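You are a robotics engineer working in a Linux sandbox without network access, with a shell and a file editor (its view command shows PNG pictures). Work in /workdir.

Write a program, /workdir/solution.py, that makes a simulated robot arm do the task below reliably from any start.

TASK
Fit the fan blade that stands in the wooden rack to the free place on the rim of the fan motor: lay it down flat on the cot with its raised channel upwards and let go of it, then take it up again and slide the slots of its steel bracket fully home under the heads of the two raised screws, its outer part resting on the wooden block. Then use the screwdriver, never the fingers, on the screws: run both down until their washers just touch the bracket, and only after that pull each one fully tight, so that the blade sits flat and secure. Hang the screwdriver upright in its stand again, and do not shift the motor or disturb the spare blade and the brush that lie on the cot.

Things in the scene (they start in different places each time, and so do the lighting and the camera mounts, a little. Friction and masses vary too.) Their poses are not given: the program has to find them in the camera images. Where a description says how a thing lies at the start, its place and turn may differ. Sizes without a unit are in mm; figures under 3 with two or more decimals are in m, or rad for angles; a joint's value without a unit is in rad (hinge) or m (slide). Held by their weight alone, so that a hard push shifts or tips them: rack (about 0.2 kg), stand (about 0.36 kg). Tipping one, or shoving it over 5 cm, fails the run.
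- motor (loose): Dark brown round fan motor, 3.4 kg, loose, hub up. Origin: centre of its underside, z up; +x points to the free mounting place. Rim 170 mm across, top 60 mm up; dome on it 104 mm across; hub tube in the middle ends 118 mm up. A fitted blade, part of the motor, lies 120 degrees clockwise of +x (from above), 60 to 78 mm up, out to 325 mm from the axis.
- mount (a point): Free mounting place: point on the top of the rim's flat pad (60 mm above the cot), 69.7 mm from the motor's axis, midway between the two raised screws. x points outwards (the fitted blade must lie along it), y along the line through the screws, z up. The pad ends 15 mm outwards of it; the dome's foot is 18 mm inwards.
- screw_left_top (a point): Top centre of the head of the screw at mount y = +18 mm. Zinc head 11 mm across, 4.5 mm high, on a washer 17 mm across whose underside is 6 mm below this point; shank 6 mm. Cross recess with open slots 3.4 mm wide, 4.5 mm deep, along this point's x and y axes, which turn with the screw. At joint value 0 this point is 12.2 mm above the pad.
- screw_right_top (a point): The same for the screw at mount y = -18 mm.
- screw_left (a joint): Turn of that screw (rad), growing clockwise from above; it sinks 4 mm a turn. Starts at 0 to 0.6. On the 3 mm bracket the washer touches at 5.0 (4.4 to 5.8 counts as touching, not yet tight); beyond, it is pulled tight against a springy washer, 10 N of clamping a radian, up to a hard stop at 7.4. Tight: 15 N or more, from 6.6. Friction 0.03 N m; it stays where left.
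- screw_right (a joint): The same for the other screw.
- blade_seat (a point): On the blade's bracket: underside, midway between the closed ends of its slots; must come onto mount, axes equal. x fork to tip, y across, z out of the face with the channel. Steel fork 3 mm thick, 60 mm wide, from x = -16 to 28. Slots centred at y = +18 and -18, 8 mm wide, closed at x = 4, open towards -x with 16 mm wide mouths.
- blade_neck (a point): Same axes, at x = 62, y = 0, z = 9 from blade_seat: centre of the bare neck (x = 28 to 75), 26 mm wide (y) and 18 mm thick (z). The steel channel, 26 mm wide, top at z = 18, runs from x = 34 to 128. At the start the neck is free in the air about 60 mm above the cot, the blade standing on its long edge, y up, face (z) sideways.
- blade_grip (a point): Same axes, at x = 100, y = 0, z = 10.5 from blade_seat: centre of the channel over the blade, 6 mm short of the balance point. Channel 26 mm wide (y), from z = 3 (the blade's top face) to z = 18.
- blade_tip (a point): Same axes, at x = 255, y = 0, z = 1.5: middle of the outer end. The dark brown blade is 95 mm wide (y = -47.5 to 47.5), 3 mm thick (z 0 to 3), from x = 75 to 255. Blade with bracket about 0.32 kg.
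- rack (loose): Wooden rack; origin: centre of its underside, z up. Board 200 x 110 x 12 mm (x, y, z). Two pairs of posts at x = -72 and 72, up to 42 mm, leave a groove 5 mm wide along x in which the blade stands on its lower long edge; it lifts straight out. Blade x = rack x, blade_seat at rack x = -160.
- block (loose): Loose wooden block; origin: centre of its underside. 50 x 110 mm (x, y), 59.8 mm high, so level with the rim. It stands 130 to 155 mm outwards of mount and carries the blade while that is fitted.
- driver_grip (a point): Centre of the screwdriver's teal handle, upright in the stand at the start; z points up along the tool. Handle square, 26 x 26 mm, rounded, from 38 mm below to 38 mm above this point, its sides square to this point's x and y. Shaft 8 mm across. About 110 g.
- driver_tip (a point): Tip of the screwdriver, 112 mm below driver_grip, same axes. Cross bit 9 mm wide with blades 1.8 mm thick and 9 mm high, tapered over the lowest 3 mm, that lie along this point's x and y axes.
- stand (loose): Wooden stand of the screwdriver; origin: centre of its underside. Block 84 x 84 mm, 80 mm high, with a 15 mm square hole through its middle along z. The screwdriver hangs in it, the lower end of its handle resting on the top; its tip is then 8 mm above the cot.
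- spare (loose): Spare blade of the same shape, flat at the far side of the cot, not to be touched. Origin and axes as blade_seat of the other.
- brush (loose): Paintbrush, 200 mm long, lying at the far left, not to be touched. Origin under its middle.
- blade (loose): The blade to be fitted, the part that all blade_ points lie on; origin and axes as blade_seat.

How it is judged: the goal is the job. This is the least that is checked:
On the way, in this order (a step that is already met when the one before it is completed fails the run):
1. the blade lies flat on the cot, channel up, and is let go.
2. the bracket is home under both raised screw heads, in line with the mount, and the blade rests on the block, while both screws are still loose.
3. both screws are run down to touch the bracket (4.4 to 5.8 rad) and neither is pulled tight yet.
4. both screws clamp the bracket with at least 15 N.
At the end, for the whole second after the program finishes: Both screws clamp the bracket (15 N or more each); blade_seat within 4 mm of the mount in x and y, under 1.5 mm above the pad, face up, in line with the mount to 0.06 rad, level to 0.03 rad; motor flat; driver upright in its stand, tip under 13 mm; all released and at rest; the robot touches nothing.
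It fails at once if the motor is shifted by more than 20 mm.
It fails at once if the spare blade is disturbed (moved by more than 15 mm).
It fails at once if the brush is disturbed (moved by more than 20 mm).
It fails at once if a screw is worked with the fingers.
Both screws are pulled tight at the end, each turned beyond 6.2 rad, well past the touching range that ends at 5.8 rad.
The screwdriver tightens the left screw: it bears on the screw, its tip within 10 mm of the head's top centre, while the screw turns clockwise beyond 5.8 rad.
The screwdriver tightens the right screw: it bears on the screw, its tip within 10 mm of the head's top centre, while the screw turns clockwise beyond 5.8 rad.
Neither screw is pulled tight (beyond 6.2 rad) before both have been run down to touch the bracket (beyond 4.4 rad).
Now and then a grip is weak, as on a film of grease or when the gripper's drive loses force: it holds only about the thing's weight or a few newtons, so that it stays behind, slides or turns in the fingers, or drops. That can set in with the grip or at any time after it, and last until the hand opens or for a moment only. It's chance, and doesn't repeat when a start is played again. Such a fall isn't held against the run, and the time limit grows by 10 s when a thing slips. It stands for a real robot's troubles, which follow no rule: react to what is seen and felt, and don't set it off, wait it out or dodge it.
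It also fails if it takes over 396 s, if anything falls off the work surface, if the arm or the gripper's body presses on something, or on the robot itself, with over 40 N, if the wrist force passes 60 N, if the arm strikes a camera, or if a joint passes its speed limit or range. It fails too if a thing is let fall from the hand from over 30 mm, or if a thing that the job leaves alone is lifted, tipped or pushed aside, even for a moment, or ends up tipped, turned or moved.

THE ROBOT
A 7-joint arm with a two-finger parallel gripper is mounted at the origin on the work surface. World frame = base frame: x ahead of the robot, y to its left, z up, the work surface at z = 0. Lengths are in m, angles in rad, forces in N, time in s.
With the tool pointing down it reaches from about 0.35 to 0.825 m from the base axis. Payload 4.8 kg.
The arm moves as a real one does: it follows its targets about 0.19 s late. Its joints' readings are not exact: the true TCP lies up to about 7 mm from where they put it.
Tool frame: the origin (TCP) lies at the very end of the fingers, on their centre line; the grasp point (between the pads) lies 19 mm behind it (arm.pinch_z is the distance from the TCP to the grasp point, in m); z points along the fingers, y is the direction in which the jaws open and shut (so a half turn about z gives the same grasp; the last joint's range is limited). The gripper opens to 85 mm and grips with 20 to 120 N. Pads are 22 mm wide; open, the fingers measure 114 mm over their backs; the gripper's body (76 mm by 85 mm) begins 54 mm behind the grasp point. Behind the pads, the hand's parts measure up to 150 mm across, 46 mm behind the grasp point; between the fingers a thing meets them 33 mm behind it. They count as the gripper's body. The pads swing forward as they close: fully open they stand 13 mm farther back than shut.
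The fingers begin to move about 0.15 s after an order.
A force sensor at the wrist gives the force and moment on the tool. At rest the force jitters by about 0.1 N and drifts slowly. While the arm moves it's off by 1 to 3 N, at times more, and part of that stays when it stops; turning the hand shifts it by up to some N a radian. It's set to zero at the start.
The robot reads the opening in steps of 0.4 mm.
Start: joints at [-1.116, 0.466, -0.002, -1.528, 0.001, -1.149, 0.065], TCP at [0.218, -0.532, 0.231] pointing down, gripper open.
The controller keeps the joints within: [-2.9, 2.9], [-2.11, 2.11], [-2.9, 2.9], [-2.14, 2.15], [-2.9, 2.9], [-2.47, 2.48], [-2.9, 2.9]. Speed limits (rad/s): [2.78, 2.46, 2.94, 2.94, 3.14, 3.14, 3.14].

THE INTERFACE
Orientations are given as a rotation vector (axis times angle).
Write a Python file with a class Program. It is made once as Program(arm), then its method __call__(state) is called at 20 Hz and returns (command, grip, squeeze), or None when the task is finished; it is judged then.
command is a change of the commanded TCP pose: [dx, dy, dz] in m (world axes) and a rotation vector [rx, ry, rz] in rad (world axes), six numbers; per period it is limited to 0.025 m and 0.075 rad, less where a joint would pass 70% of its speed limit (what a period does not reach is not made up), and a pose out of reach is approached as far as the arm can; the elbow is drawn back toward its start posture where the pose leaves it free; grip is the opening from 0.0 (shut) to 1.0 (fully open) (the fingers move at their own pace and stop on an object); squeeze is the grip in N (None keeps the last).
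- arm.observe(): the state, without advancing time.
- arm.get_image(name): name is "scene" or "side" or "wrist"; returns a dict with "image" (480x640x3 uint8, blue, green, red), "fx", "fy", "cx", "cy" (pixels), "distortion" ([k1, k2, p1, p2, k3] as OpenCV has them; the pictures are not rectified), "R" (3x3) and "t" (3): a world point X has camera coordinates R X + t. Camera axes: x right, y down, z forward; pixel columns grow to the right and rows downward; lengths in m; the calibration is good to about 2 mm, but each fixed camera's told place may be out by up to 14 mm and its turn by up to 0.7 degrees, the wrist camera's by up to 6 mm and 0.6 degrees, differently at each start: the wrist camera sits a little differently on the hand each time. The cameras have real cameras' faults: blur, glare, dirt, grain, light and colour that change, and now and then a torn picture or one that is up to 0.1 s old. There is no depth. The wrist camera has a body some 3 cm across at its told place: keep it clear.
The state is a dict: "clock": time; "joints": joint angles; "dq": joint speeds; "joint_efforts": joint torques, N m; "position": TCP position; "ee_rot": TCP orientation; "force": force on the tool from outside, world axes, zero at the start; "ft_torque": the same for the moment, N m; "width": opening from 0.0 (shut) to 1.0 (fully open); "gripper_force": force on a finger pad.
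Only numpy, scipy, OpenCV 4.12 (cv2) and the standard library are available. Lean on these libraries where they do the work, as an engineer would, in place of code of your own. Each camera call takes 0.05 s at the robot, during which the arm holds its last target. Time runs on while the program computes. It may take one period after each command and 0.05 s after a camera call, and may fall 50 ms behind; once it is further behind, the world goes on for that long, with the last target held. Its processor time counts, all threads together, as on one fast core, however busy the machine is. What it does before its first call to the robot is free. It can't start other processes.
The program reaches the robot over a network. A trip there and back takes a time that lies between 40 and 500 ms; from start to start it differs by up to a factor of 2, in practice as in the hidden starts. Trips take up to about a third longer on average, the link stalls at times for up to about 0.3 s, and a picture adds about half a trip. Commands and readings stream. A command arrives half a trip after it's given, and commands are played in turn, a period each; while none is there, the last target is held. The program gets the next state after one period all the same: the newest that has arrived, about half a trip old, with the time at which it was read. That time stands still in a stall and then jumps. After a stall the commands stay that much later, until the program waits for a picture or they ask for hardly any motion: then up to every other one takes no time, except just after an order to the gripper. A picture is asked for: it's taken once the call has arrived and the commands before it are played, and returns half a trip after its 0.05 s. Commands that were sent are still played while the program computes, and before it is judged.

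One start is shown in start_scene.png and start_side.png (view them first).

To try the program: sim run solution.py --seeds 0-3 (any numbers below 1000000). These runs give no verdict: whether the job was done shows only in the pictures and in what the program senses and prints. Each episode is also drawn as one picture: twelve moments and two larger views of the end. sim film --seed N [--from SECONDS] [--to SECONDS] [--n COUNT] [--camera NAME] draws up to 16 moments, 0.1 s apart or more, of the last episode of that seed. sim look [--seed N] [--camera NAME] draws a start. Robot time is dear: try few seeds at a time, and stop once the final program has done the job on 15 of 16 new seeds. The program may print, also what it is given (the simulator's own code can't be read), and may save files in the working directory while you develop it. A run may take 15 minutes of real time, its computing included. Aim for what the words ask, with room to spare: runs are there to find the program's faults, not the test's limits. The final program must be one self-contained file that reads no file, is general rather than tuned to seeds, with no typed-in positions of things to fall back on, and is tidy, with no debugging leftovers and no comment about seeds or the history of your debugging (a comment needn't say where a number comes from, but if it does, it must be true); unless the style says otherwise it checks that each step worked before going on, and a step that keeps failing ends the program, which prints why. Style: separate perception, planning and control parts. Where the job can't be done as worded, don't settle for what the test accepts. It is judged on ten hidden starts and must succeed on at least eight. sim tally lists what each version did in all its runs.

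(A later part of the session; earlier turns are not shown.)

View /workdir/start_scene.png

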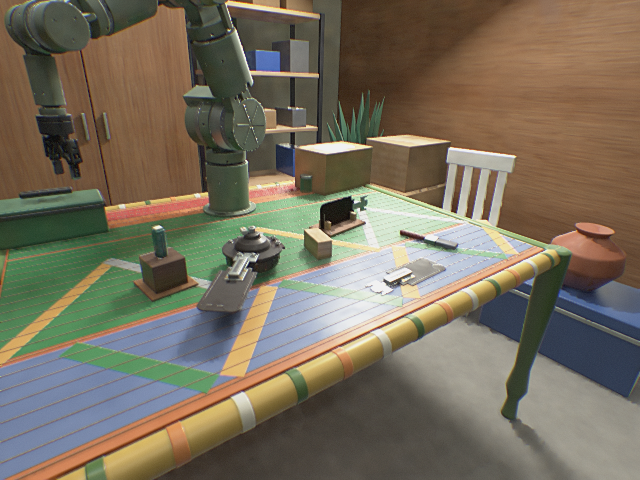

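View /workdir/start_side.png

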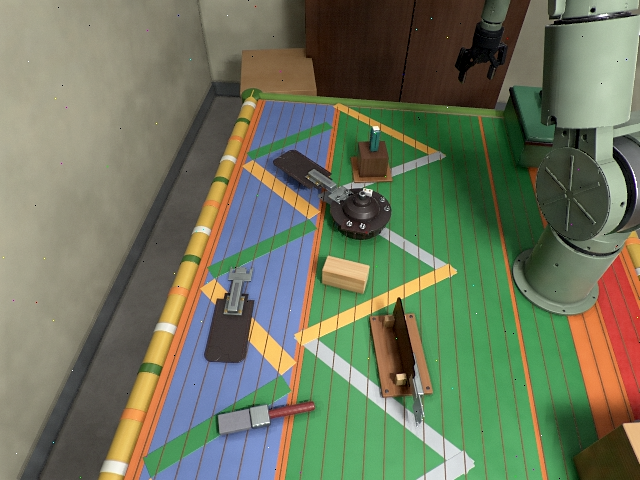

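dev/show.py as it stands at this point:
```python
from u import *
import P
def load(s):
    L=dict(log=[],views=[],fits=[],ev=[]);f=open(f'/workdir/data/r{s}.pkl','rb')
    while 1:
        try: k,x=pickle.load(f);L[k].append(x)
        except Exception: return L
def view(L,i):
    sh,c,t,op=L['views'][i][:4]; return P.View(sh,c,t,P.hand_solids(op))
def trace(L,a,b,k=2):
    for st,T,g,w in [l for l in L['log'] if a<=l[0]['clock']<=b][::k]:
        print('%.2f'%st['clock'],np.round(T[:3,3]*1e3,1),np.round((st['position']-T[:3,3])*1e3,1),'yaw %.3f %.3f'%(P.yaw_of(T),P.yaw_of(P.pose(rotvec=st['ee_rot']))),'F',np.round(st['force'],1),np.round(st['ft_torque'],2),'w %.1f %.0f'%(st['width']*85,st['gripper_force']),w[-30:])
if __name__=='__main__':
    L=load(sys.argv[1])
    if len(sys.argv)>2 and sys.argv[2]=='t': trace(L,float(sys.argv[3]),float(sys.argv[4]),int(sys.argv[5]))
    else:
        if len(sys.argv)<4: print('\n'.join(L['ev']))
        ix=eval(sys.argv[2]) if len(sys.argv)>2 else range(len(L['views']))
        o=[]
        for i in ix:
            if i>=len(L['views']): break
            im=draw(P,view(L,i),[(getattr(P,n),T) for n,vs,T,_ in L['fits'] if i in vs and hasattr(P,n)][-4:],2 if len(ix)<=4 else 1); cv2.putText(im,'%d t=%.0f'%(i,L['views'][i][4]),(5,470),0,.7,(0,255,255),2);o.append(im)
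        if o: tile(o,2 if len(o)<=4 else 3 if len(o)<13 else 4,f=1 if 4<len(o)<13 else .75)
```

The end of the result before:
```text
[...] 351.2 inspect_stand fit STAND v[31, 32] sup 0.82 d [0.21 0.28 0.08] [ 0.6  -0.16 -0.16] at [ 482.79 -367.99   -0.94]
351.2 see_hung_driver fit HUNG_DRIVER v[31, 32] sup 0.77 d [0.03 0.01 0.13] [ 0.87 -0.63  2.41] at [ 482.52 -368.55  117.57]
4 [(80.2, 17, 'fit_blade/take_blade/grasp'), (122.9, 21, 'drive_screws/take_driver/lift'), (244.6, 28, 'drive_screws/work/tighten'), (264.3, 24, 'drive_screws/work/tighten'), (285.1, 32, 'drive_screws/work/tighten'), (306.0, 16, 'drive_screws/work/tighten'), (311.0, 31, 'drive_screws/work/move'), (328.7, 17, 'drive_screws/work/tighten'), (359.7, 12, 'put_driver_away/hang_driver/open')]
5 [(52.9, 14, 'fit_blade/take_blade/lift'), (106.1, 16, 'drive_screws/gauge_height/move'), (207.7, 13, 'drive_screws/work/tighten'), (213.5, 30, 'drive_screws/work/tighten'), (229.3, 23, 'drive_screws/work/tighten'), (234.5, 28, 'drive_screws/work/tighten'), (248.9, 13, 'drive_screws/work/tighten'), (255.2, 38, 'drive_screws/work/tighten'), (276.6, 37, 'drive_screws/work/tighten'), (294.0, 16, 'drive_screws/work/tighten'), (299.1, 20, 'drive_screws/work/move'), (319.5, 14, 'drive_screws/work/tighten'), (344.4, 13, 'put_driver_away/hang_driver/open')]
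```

```bash
cd /workdir/dev; cp ../data/r4.pkl ../data/rf4.pkl; cp ../data/r5.pkl ../data/rf5.pkl; cat > pl4.py <<'E'
from show import *
rows=[]
for s in sys.argv[1:]:
    L=load(s)['log'];m=np.array(['run_down' in x[3] or 'tighten' in x[3] for x in L]);m=np.convolve(m,np.ones(41),'same')>0;l=[x for x,k in zip(L,m) if k][:1200];l+=[l[-1]]*(1200-len(l))
    g=lambda k:np.array([x[0][k] for x in l]);M=g('ft_torque')
    rows.append((s+' Fx Fy Fz/3 Mz*30',np.c_[-M[:,1]/.24,M[:,0]/.24,g('force')[:,2]/3,M[:,2]*30],(-12,12)))
plot(np.arange(1200)*.05,rows,H=min(450,1400//len(rows)))
E
python3 pl4.py f4 f5 e1; python3 show.py f4 t 27 30.6 3;  python3 show.py f5 t 340.5 345 4
```

View /workdir/pics/a.png

```text
27.03 [446.1 289.5  85. ] [-1.3 -1.6 -0.2] yaw 1.547 1.547 F [6.2 0.2 2. ] [-0.1  -1.13 -0.02] w 2.5 26 grasp/_await_fingers/wait/step
27.21 [446.1 289.5  85. ] [-0.2 -0.5  0.3] yaw 1.547 1.547 F [ 1.1  0.8 -1.9] [0.04 0.12 0.01] w 2.5 25 grasp/_await_fingers/wait/step
27.36 [446.1 289.5  85.8] [ 0.1 -0.4 -0.3] yaw 1.547 1.547 F [ 0.6  0.5 -1.9] [ 0.    0.2  -0.01] w 2.5 24 de/unrack_blade/lift/move/step
27.49 [446.1 289.5  89. ] [ 0.2 -0.3 -3.4] yaw 1.547 1.547 F [ 0.8  0.6 -2. ] [ 0.01  0.2  -0.01] w 2.5 24 de/unrack_blade/lift/move/step
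27.62 [446.1 289.5  92.2] [ 0.4 -0.2 -6.6] yaw 1.547 1.547 F [ 0.6  0.3 -2. ] [-0.02  0.23 -0.02] w 2.5 24 de/unrack_blade/lift/move/step
27.81 [446.1 289.5  93. ] [ 0.5 -0.2 -7.3] yaw 1.547 1.547 F [ 0.5  0.3 -1.7] [-0.05  0.22 -0.04] w 2.5 24 de/unrack_blade/lift/move/step
27.96 [446.1 289.5  93. ] [ 0.6 -0.1 -7.2] yaw 1.547 1.547 F [ 0.5  0.3 -2.1] [-0.04  0.22 -0.01] w 2.2 27 ade/lift/move/settle/wait/step
28.10 [446.1 289.5  93. ] [ 0.1 -0.5 -6.8] yaw 1.547 1.547 F [ 1.5  0.7 -2.5] [ 0.03 -0.01  0.02] w 2.2 31 ade/lift/move/settle/wait/step
28.26 [446.1 289.5  93. ] [-0.7 -1.3 -5.5] yaw 1.547 1.547 F [ 1.7  0.5 -3.5] [ 0.02 -0.12  0.03] w 2.2 38 ade/lift/move/settle/wait/step
28.38 [446.1 289.5  93. ] [-0.5 -1.  -2.7] yaw 1.547 1.547 F [ 1.4  0.3 -3.3] [0.02 0.02 0.01] w 1.8 40 ade/lift/move/settle/wait/step
28.49 [446.1 289.5  93. ] [ 0.1 -0.4  0.1] yaw 1.547 1.547 F [ 1.1  0.4 -3.2] [0.01 0.1  0.03] w 1.8 40 ade/lift/move/settle/wait/step
28.68 [446.1 289.5  93. ] [ 0.3 -0.2  1.2] yaw 1.547 1.547 F [ 0.8  0.4 -3.1] [ 0.02  0.12 -0.  ] w 1.8 40 ade/lift/move/settle/wait/step
28.76 [446.1 289.5  93. ] [ 0.3 -0.2  1.2] yaw 1.547 1.547 F [ 1.1  0.6 -3.5] [ 0.03  0.14 -0.02] w 1.8 40 ade/lift/move/settle/wait/step
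28.99 [446.1 289.5  93.3] [ 0.4 -0.2  1.1] yaw 1.547 1.547 F [ 0.7  0.6 -3.1] [ 0.02  0.16 -0.  ] w 1.8 40 t_blade/unrack_blade/move/step
29.06 [446.1 289.5  95.4] [ 0.4 -0.2 -1. ] yaw 1.547 1.547 F [ 1.   0.2 -3.2] [0.03 0.17 0.  ] w 1.8 40 t_blade/unrack_blade/move/step
29.27 [446.1 289.5 100.7] [ 0.4 -0.2 -6.2] yaw 1.547 1.547 F [ 0.7  0.4 -3.4] [0.03 0.17 0.01] w 1.8 40 t_blade/unrack_blade/move/step
29.45 [446.1 289.5 108.4] [  0.5  -0.1 -13.8] yaw 1.547 1.547 F [ 0.9  0.5 -3.2] [0.03 0.18 0.02] w 1.8 40 t_blade/unrack_blade/move/step
29.57 [446.1 289.5 116.8] [  0.5  -0.1 -22.1] yaw 1.547 1.547 F [ 0.9  0.3 -3.4] [ 0.04  0.12 -0.  ] w 1.8 40 t_blade/unrack_blade/move/step
29.72 [446.1 289.5 124.9] [  0.2  -0.4 -29.9] yaw 1.547 1.547 F [ 1.2  0.4 -3.3] [0.04 0.05 0.01] w 1.8 40 t_blade/unrack_blade/move/step
29.91 [446.1 289.5 131.2] [ -1.1  -1.5 -34.9] yaw 1.547 1.547 F [ 1.9  0.4 -3.5] [ 0.05 -0.1   0.03] w 1.4 40 t_blade/unrack_blade/move/step
30.05 [446.1 289.5 134.3] [ -1.3  -1.5 -32.1] yaw 1.547 1.546 F [ 1.4  0.4 -3.3] [0.03 0.01 0.02] w 1.1 40 t_blade/unrack_blade/move/step
30.12 [446.1 289.5 134.9] [ -0.8  -0.9 -27.3] yaw 1.547 1.546 F [ 0.8  0.3 -0.3] [ 0.03 -0.    0.02] w 0.0 0 /open/_await_fingers/wait/step
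30.35 [446.1 289.5 134.9] [  0.3   0.6 -11.7] yaw 1.547 1.546 F [ 1.4  1.2 -0.3] [ 0.02 -0.01  0.02] w 0.0 0 /open/_await_fingers/wait/step
30.48 [446.1 289.5 134.9] [-0.   0.6 -6.2] yaw 1.547 1.546 F [ 1.5  0.9 -0.4] [ 0.03 -0.01  0.02] w 0.0 0 /open/_await_fingers/wait/step
30.58 [446.1 289.5 134.9] [-0.3  0.5 -3. ] yaw 1.547 1.546 F [ 1.3  0.9 -0. ] [0.01 0.   0.03] w 0.0 0 /open/_await_fingers/wait/step
340.51 [ 481.8 -368.5  146. ] [ 0.7 -0.8 28.6] yaw -0.648 -0.648 F [-0.2 -0.  -1.2] [-0.02  0.03  0.02] w 25.2 74 ver_away/hang_driver/move/step
340.71 [ 481.8 -368.5  138.1] [-0.1 -0.3 25.7] yaw -0.648 -0.648 F [-0.2 -0.1 -1.2] [-0.04  0.02  0.02] w 25.2 74 ver_away/hang_driver/move/step
340.93 [ 481.8 -368.5  130.3] [ 0.1 -0.4 25.3] yaw -0.648 -0.648 F [-0.4  0.1 -0.9] [-0.03  0.02  0.03] w 25.2 74 ver_away/hang_driver/move/step
341.13 [ 481.8 -368.5  123.3] [ 0.2 -0.5 24.8] yaw -0.648 -0.648 F [-0.6 -0.3 -0.9] [-0.05  0.05  0.03] w 25.2 74 ver_away/hang_driver/move/step
341.32 [ 481.8 -368.5  118.9] [ 0.1 -0.4 21.2] yaw -0.648 -0.648 F [-0.2 -0.5 -0.7] [-0.02  0.04  0.03] w 25.2 74 ver_away/hang_driver/move/step
341.52 [ 481.8 -368.5  117.5] [ 0.1 -0.4 14.7] yaw -0.648 -0.648 F [-0.6  0.  -1.3] [-0.04  0.05  0.03] w 25.2 74 ver_away/hang_driver/move/step
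341.68 [ 481.8 -368.5  117.4] [ 0.  -0.4  9.1] yaw -0.648 -0.648 F [-0.3  0.3 -1. ] [-0.03  0.02  0.02] w 25.2 74 g_driver/move/settle/wait/step
341.92 [ 481.8 -368.5  117.4] [-0.  -0.3  2.9] yaw -0.648 -0.648 F [-0.3  0.  -1.7] [-0.01  0.03  0.01] w 25.2 74 g_driver/move/settle/wait/step
342.07 [ 481.8 -368.5  117.4] [ 0.  -0.4  1.2] yaw -0.648 -0.648 F [-0.3  0.1 -1.2] [-0.01  0.01  0.02] w 25.2 74 g_driver/move/settle/wait/step
342.32 [ 481.8 -368.5  117.4] [ 0.2 -0.5  0.9] yaw -0.648 -0.648 F [-0.3  0.1 -0.9] [-0.    0.02 -0.  ] w 25.2 74 g_driver/move/settle/wait/step
342.49 [ 481.8 -368.5  117.3] [ 0.2 -0.5  0.9] yaw -0.648 -0.648 F [-0.4 -0.1 -1.1] [-0.02  0.03  0.01] w 25.2 74 away/hang_driver/_t/touch/step
342.72 [ 481.8 -368.5  117.1] [ 0.1 -0.4  1. ] yaw -0.648 -0.648 F [-0.4  0.1 -1.1] [-0.01  0.01  0.02] w 25.2 74 away/hang_driver/_t/touch/step
342.93 [ 481.8 -368.5  116.9] [ 0.1 -0.4  1.1] yaw -0.648 -0.648 F [-0.3 -0.  -1.2] [-0.02  0.02  0.02] w 25.2 74 away/hang_driver/_t/touch/step
343.11 [ 481.8 -368.5  116.7] [ 0.1 -0.4  1.3] yaw -0.648 -0.648 F [-0.3 -0.4 -1.3] [-0.03  0.01  0.02] w 25.2 74 away/hang_driver/_t/touch/step
343.32 [ 481.8 -368.5  116.5] [ 0.1 -0.4  1.4] yaw -0.648 -0.648 F [-0.4 -0.4 -1.2] [-0.03  0.02  0.01] w 25.2 74 away/hang_driver/_t/touch/step
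343.52 [ 481.8 -368.5  116.3] [ 0.2 -0.5  1.5] yaw -0.648 -0.648 F [-0.4  0.  -1.1] [-0.02  0.02  0.01] w 25.2 74 away/hang_driver/_t/touch/step
343.68 [ 481.8 -368.5  116.1] [ 0.2 -0.5  1.6] yaw -0.648 -0.648 F [-0.6 -0.4 -1.1] [-0.02  0.04  0.02] w 25.2 74 away/hang_driver/_t/touch/step
343.93 [ 481.8 -368.5  117.2] [ 0.1 -0.5 -0.1] yaw -0.648 -0.648 F [ 0.6  0.7 11.9] [ 0.34 -0.14 -0.  ] w 25.2 76 /open/_await_fingers/wait/step
344.11 [ 481.8 -368.5  117.2] [ 0.2 -0.5 -0.1] yaw -0.648 -0.648 F [-0.5  0.7 12.1] [0.38 0.1  0.02] w 25.2 76 /open/_await_fingers/wait/step
344.31 [ 481.8 -368.5  117.2] [ 0.2 -0.5 -0.1] yaw -0.648 -0.648 F [-1.4  1.  12.4] [0.43 0.34 0.01] w 25.2 76 /open/_await_fingers/wait/step
344.52 [ 481.8 -368.5  117.2] [ 0.3 -0.4 -0.2] yaw -0.648 -0.648 F [-0.6 -0.3 -0.5] [-0.    0.04  0.03] w 35.9 0 /open/_await_fingers/wait/step
344.68 [ 481.8 -368.5  117.2] [ 0.4 -0.4 -0.2] yaw -0.648 -0.648 F [-0.4 -0.1 -0.1] [-0.03  0.03  0.01] w 58.9 0 /open/_await_fingers/wait/step
344.91 [ 481.8 -368.5  117.2] [ 0.1 -0.8 -0.2] yaw -0.648 -0.649 F [-0.6 -0.2 -0.3] [-0.03  0.03  0.01] w 60.0 0 /open/_await_fingers/wait/step
Traceback (most recent call last):
  File "/workdir/dev/pl4.py", line 4, in <module>
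    L=load(s)['log'];m=np.array(['run_down' in x[3] or 'tighten' in x[3] for x in L]);m=np.convolve(m,np.ones(41),'same')>0;l=[x for x,k in zip(L,m) if k][:1200];l+=[l[-1]]*(1200-len(l))
                                                                                                                                                                      ~^^^^
IndexError: list index out of range
```

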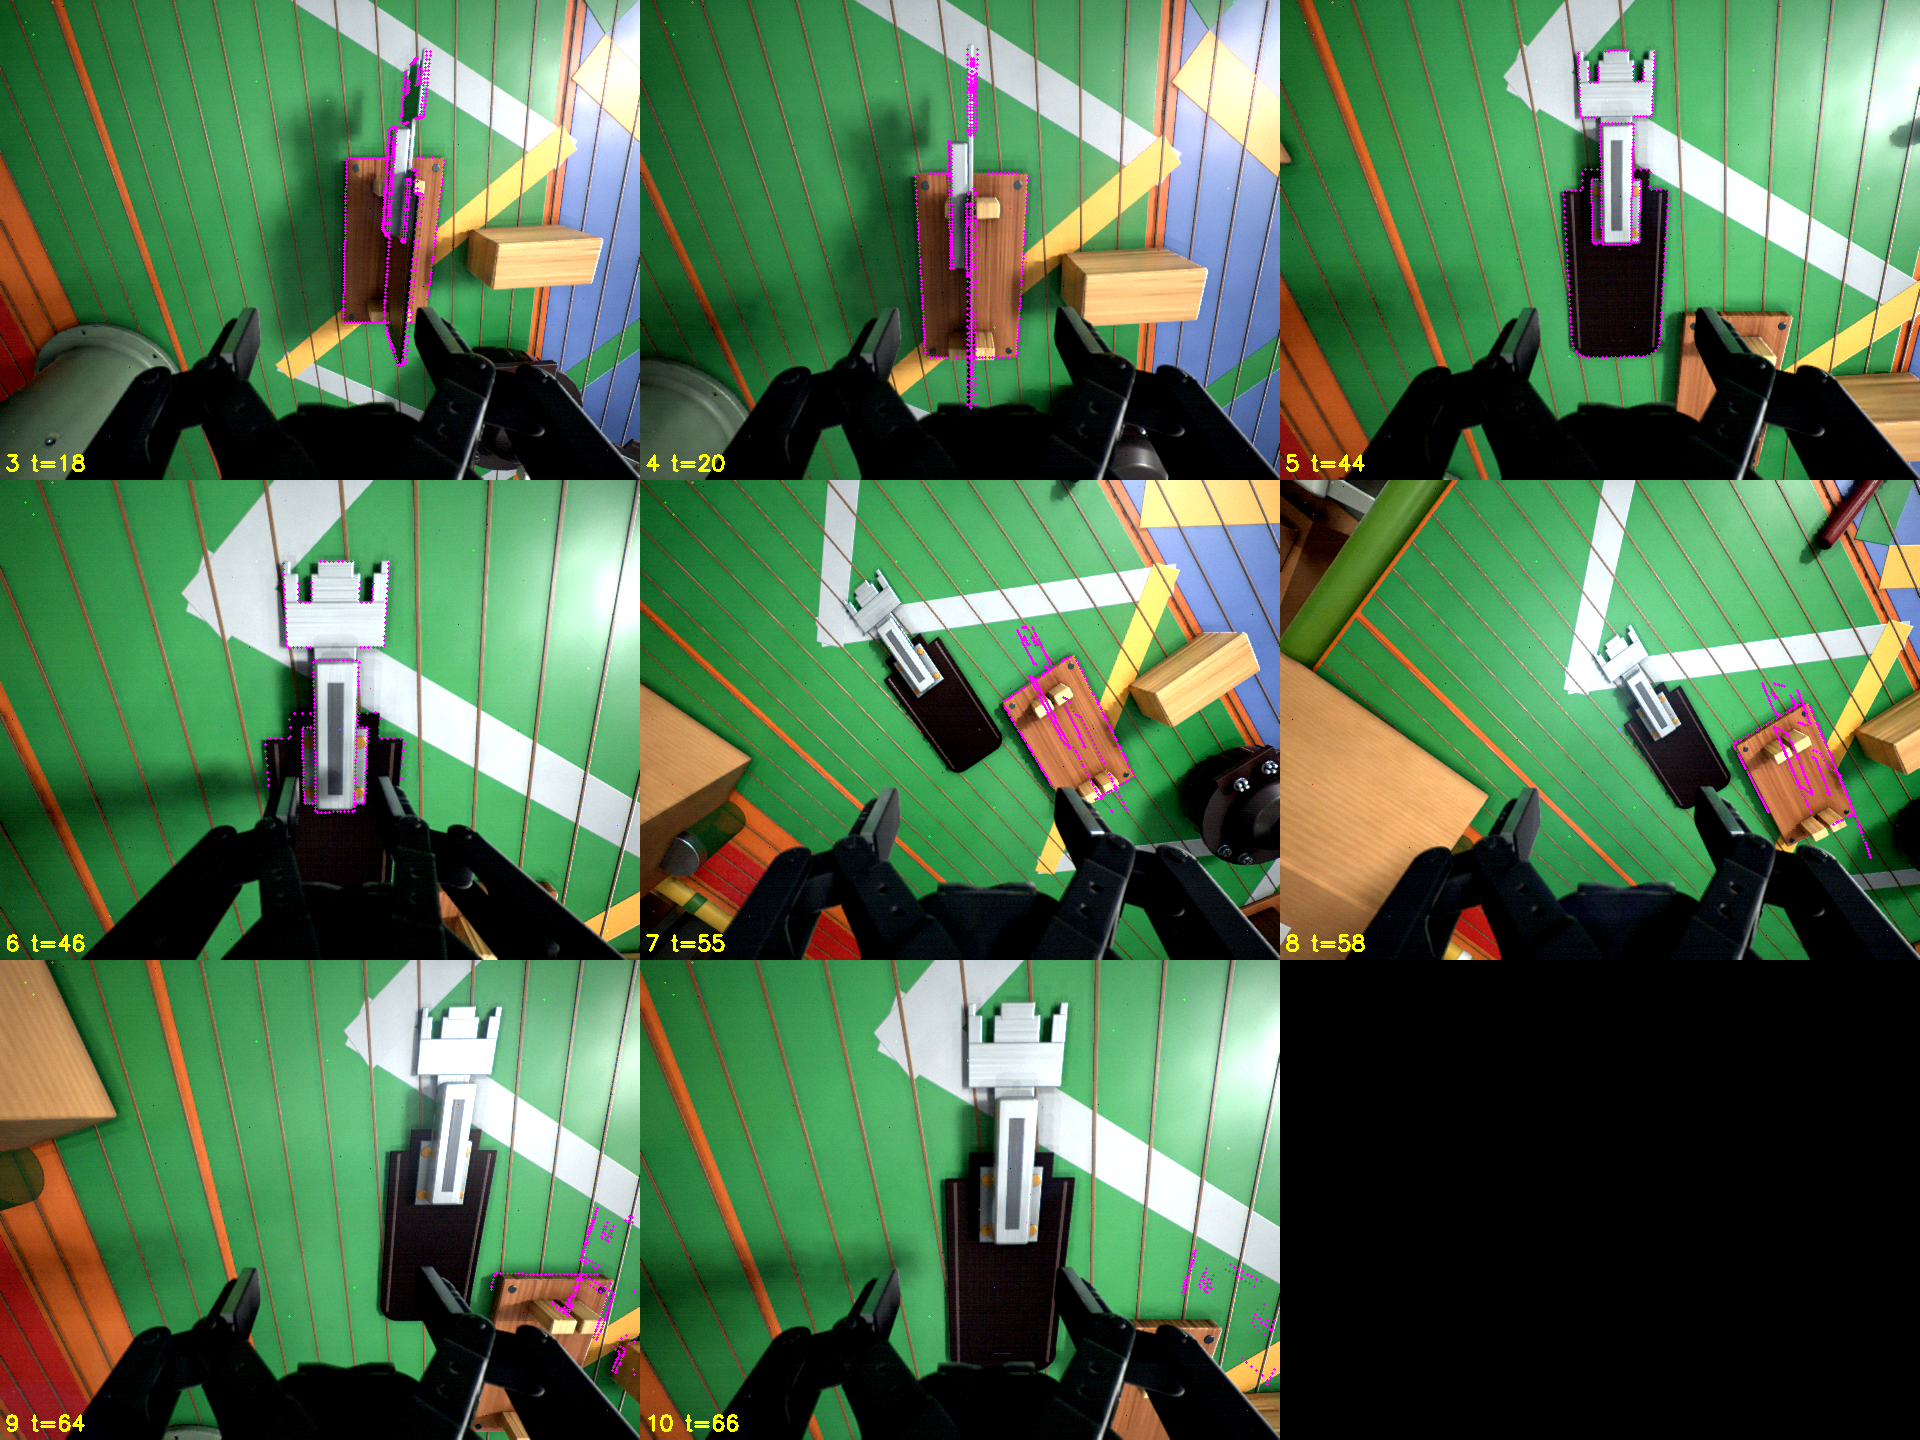

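```bash
cd /workdir/dev; python3 pl4.py f4 f5
```

View /workdir/pics/a.png

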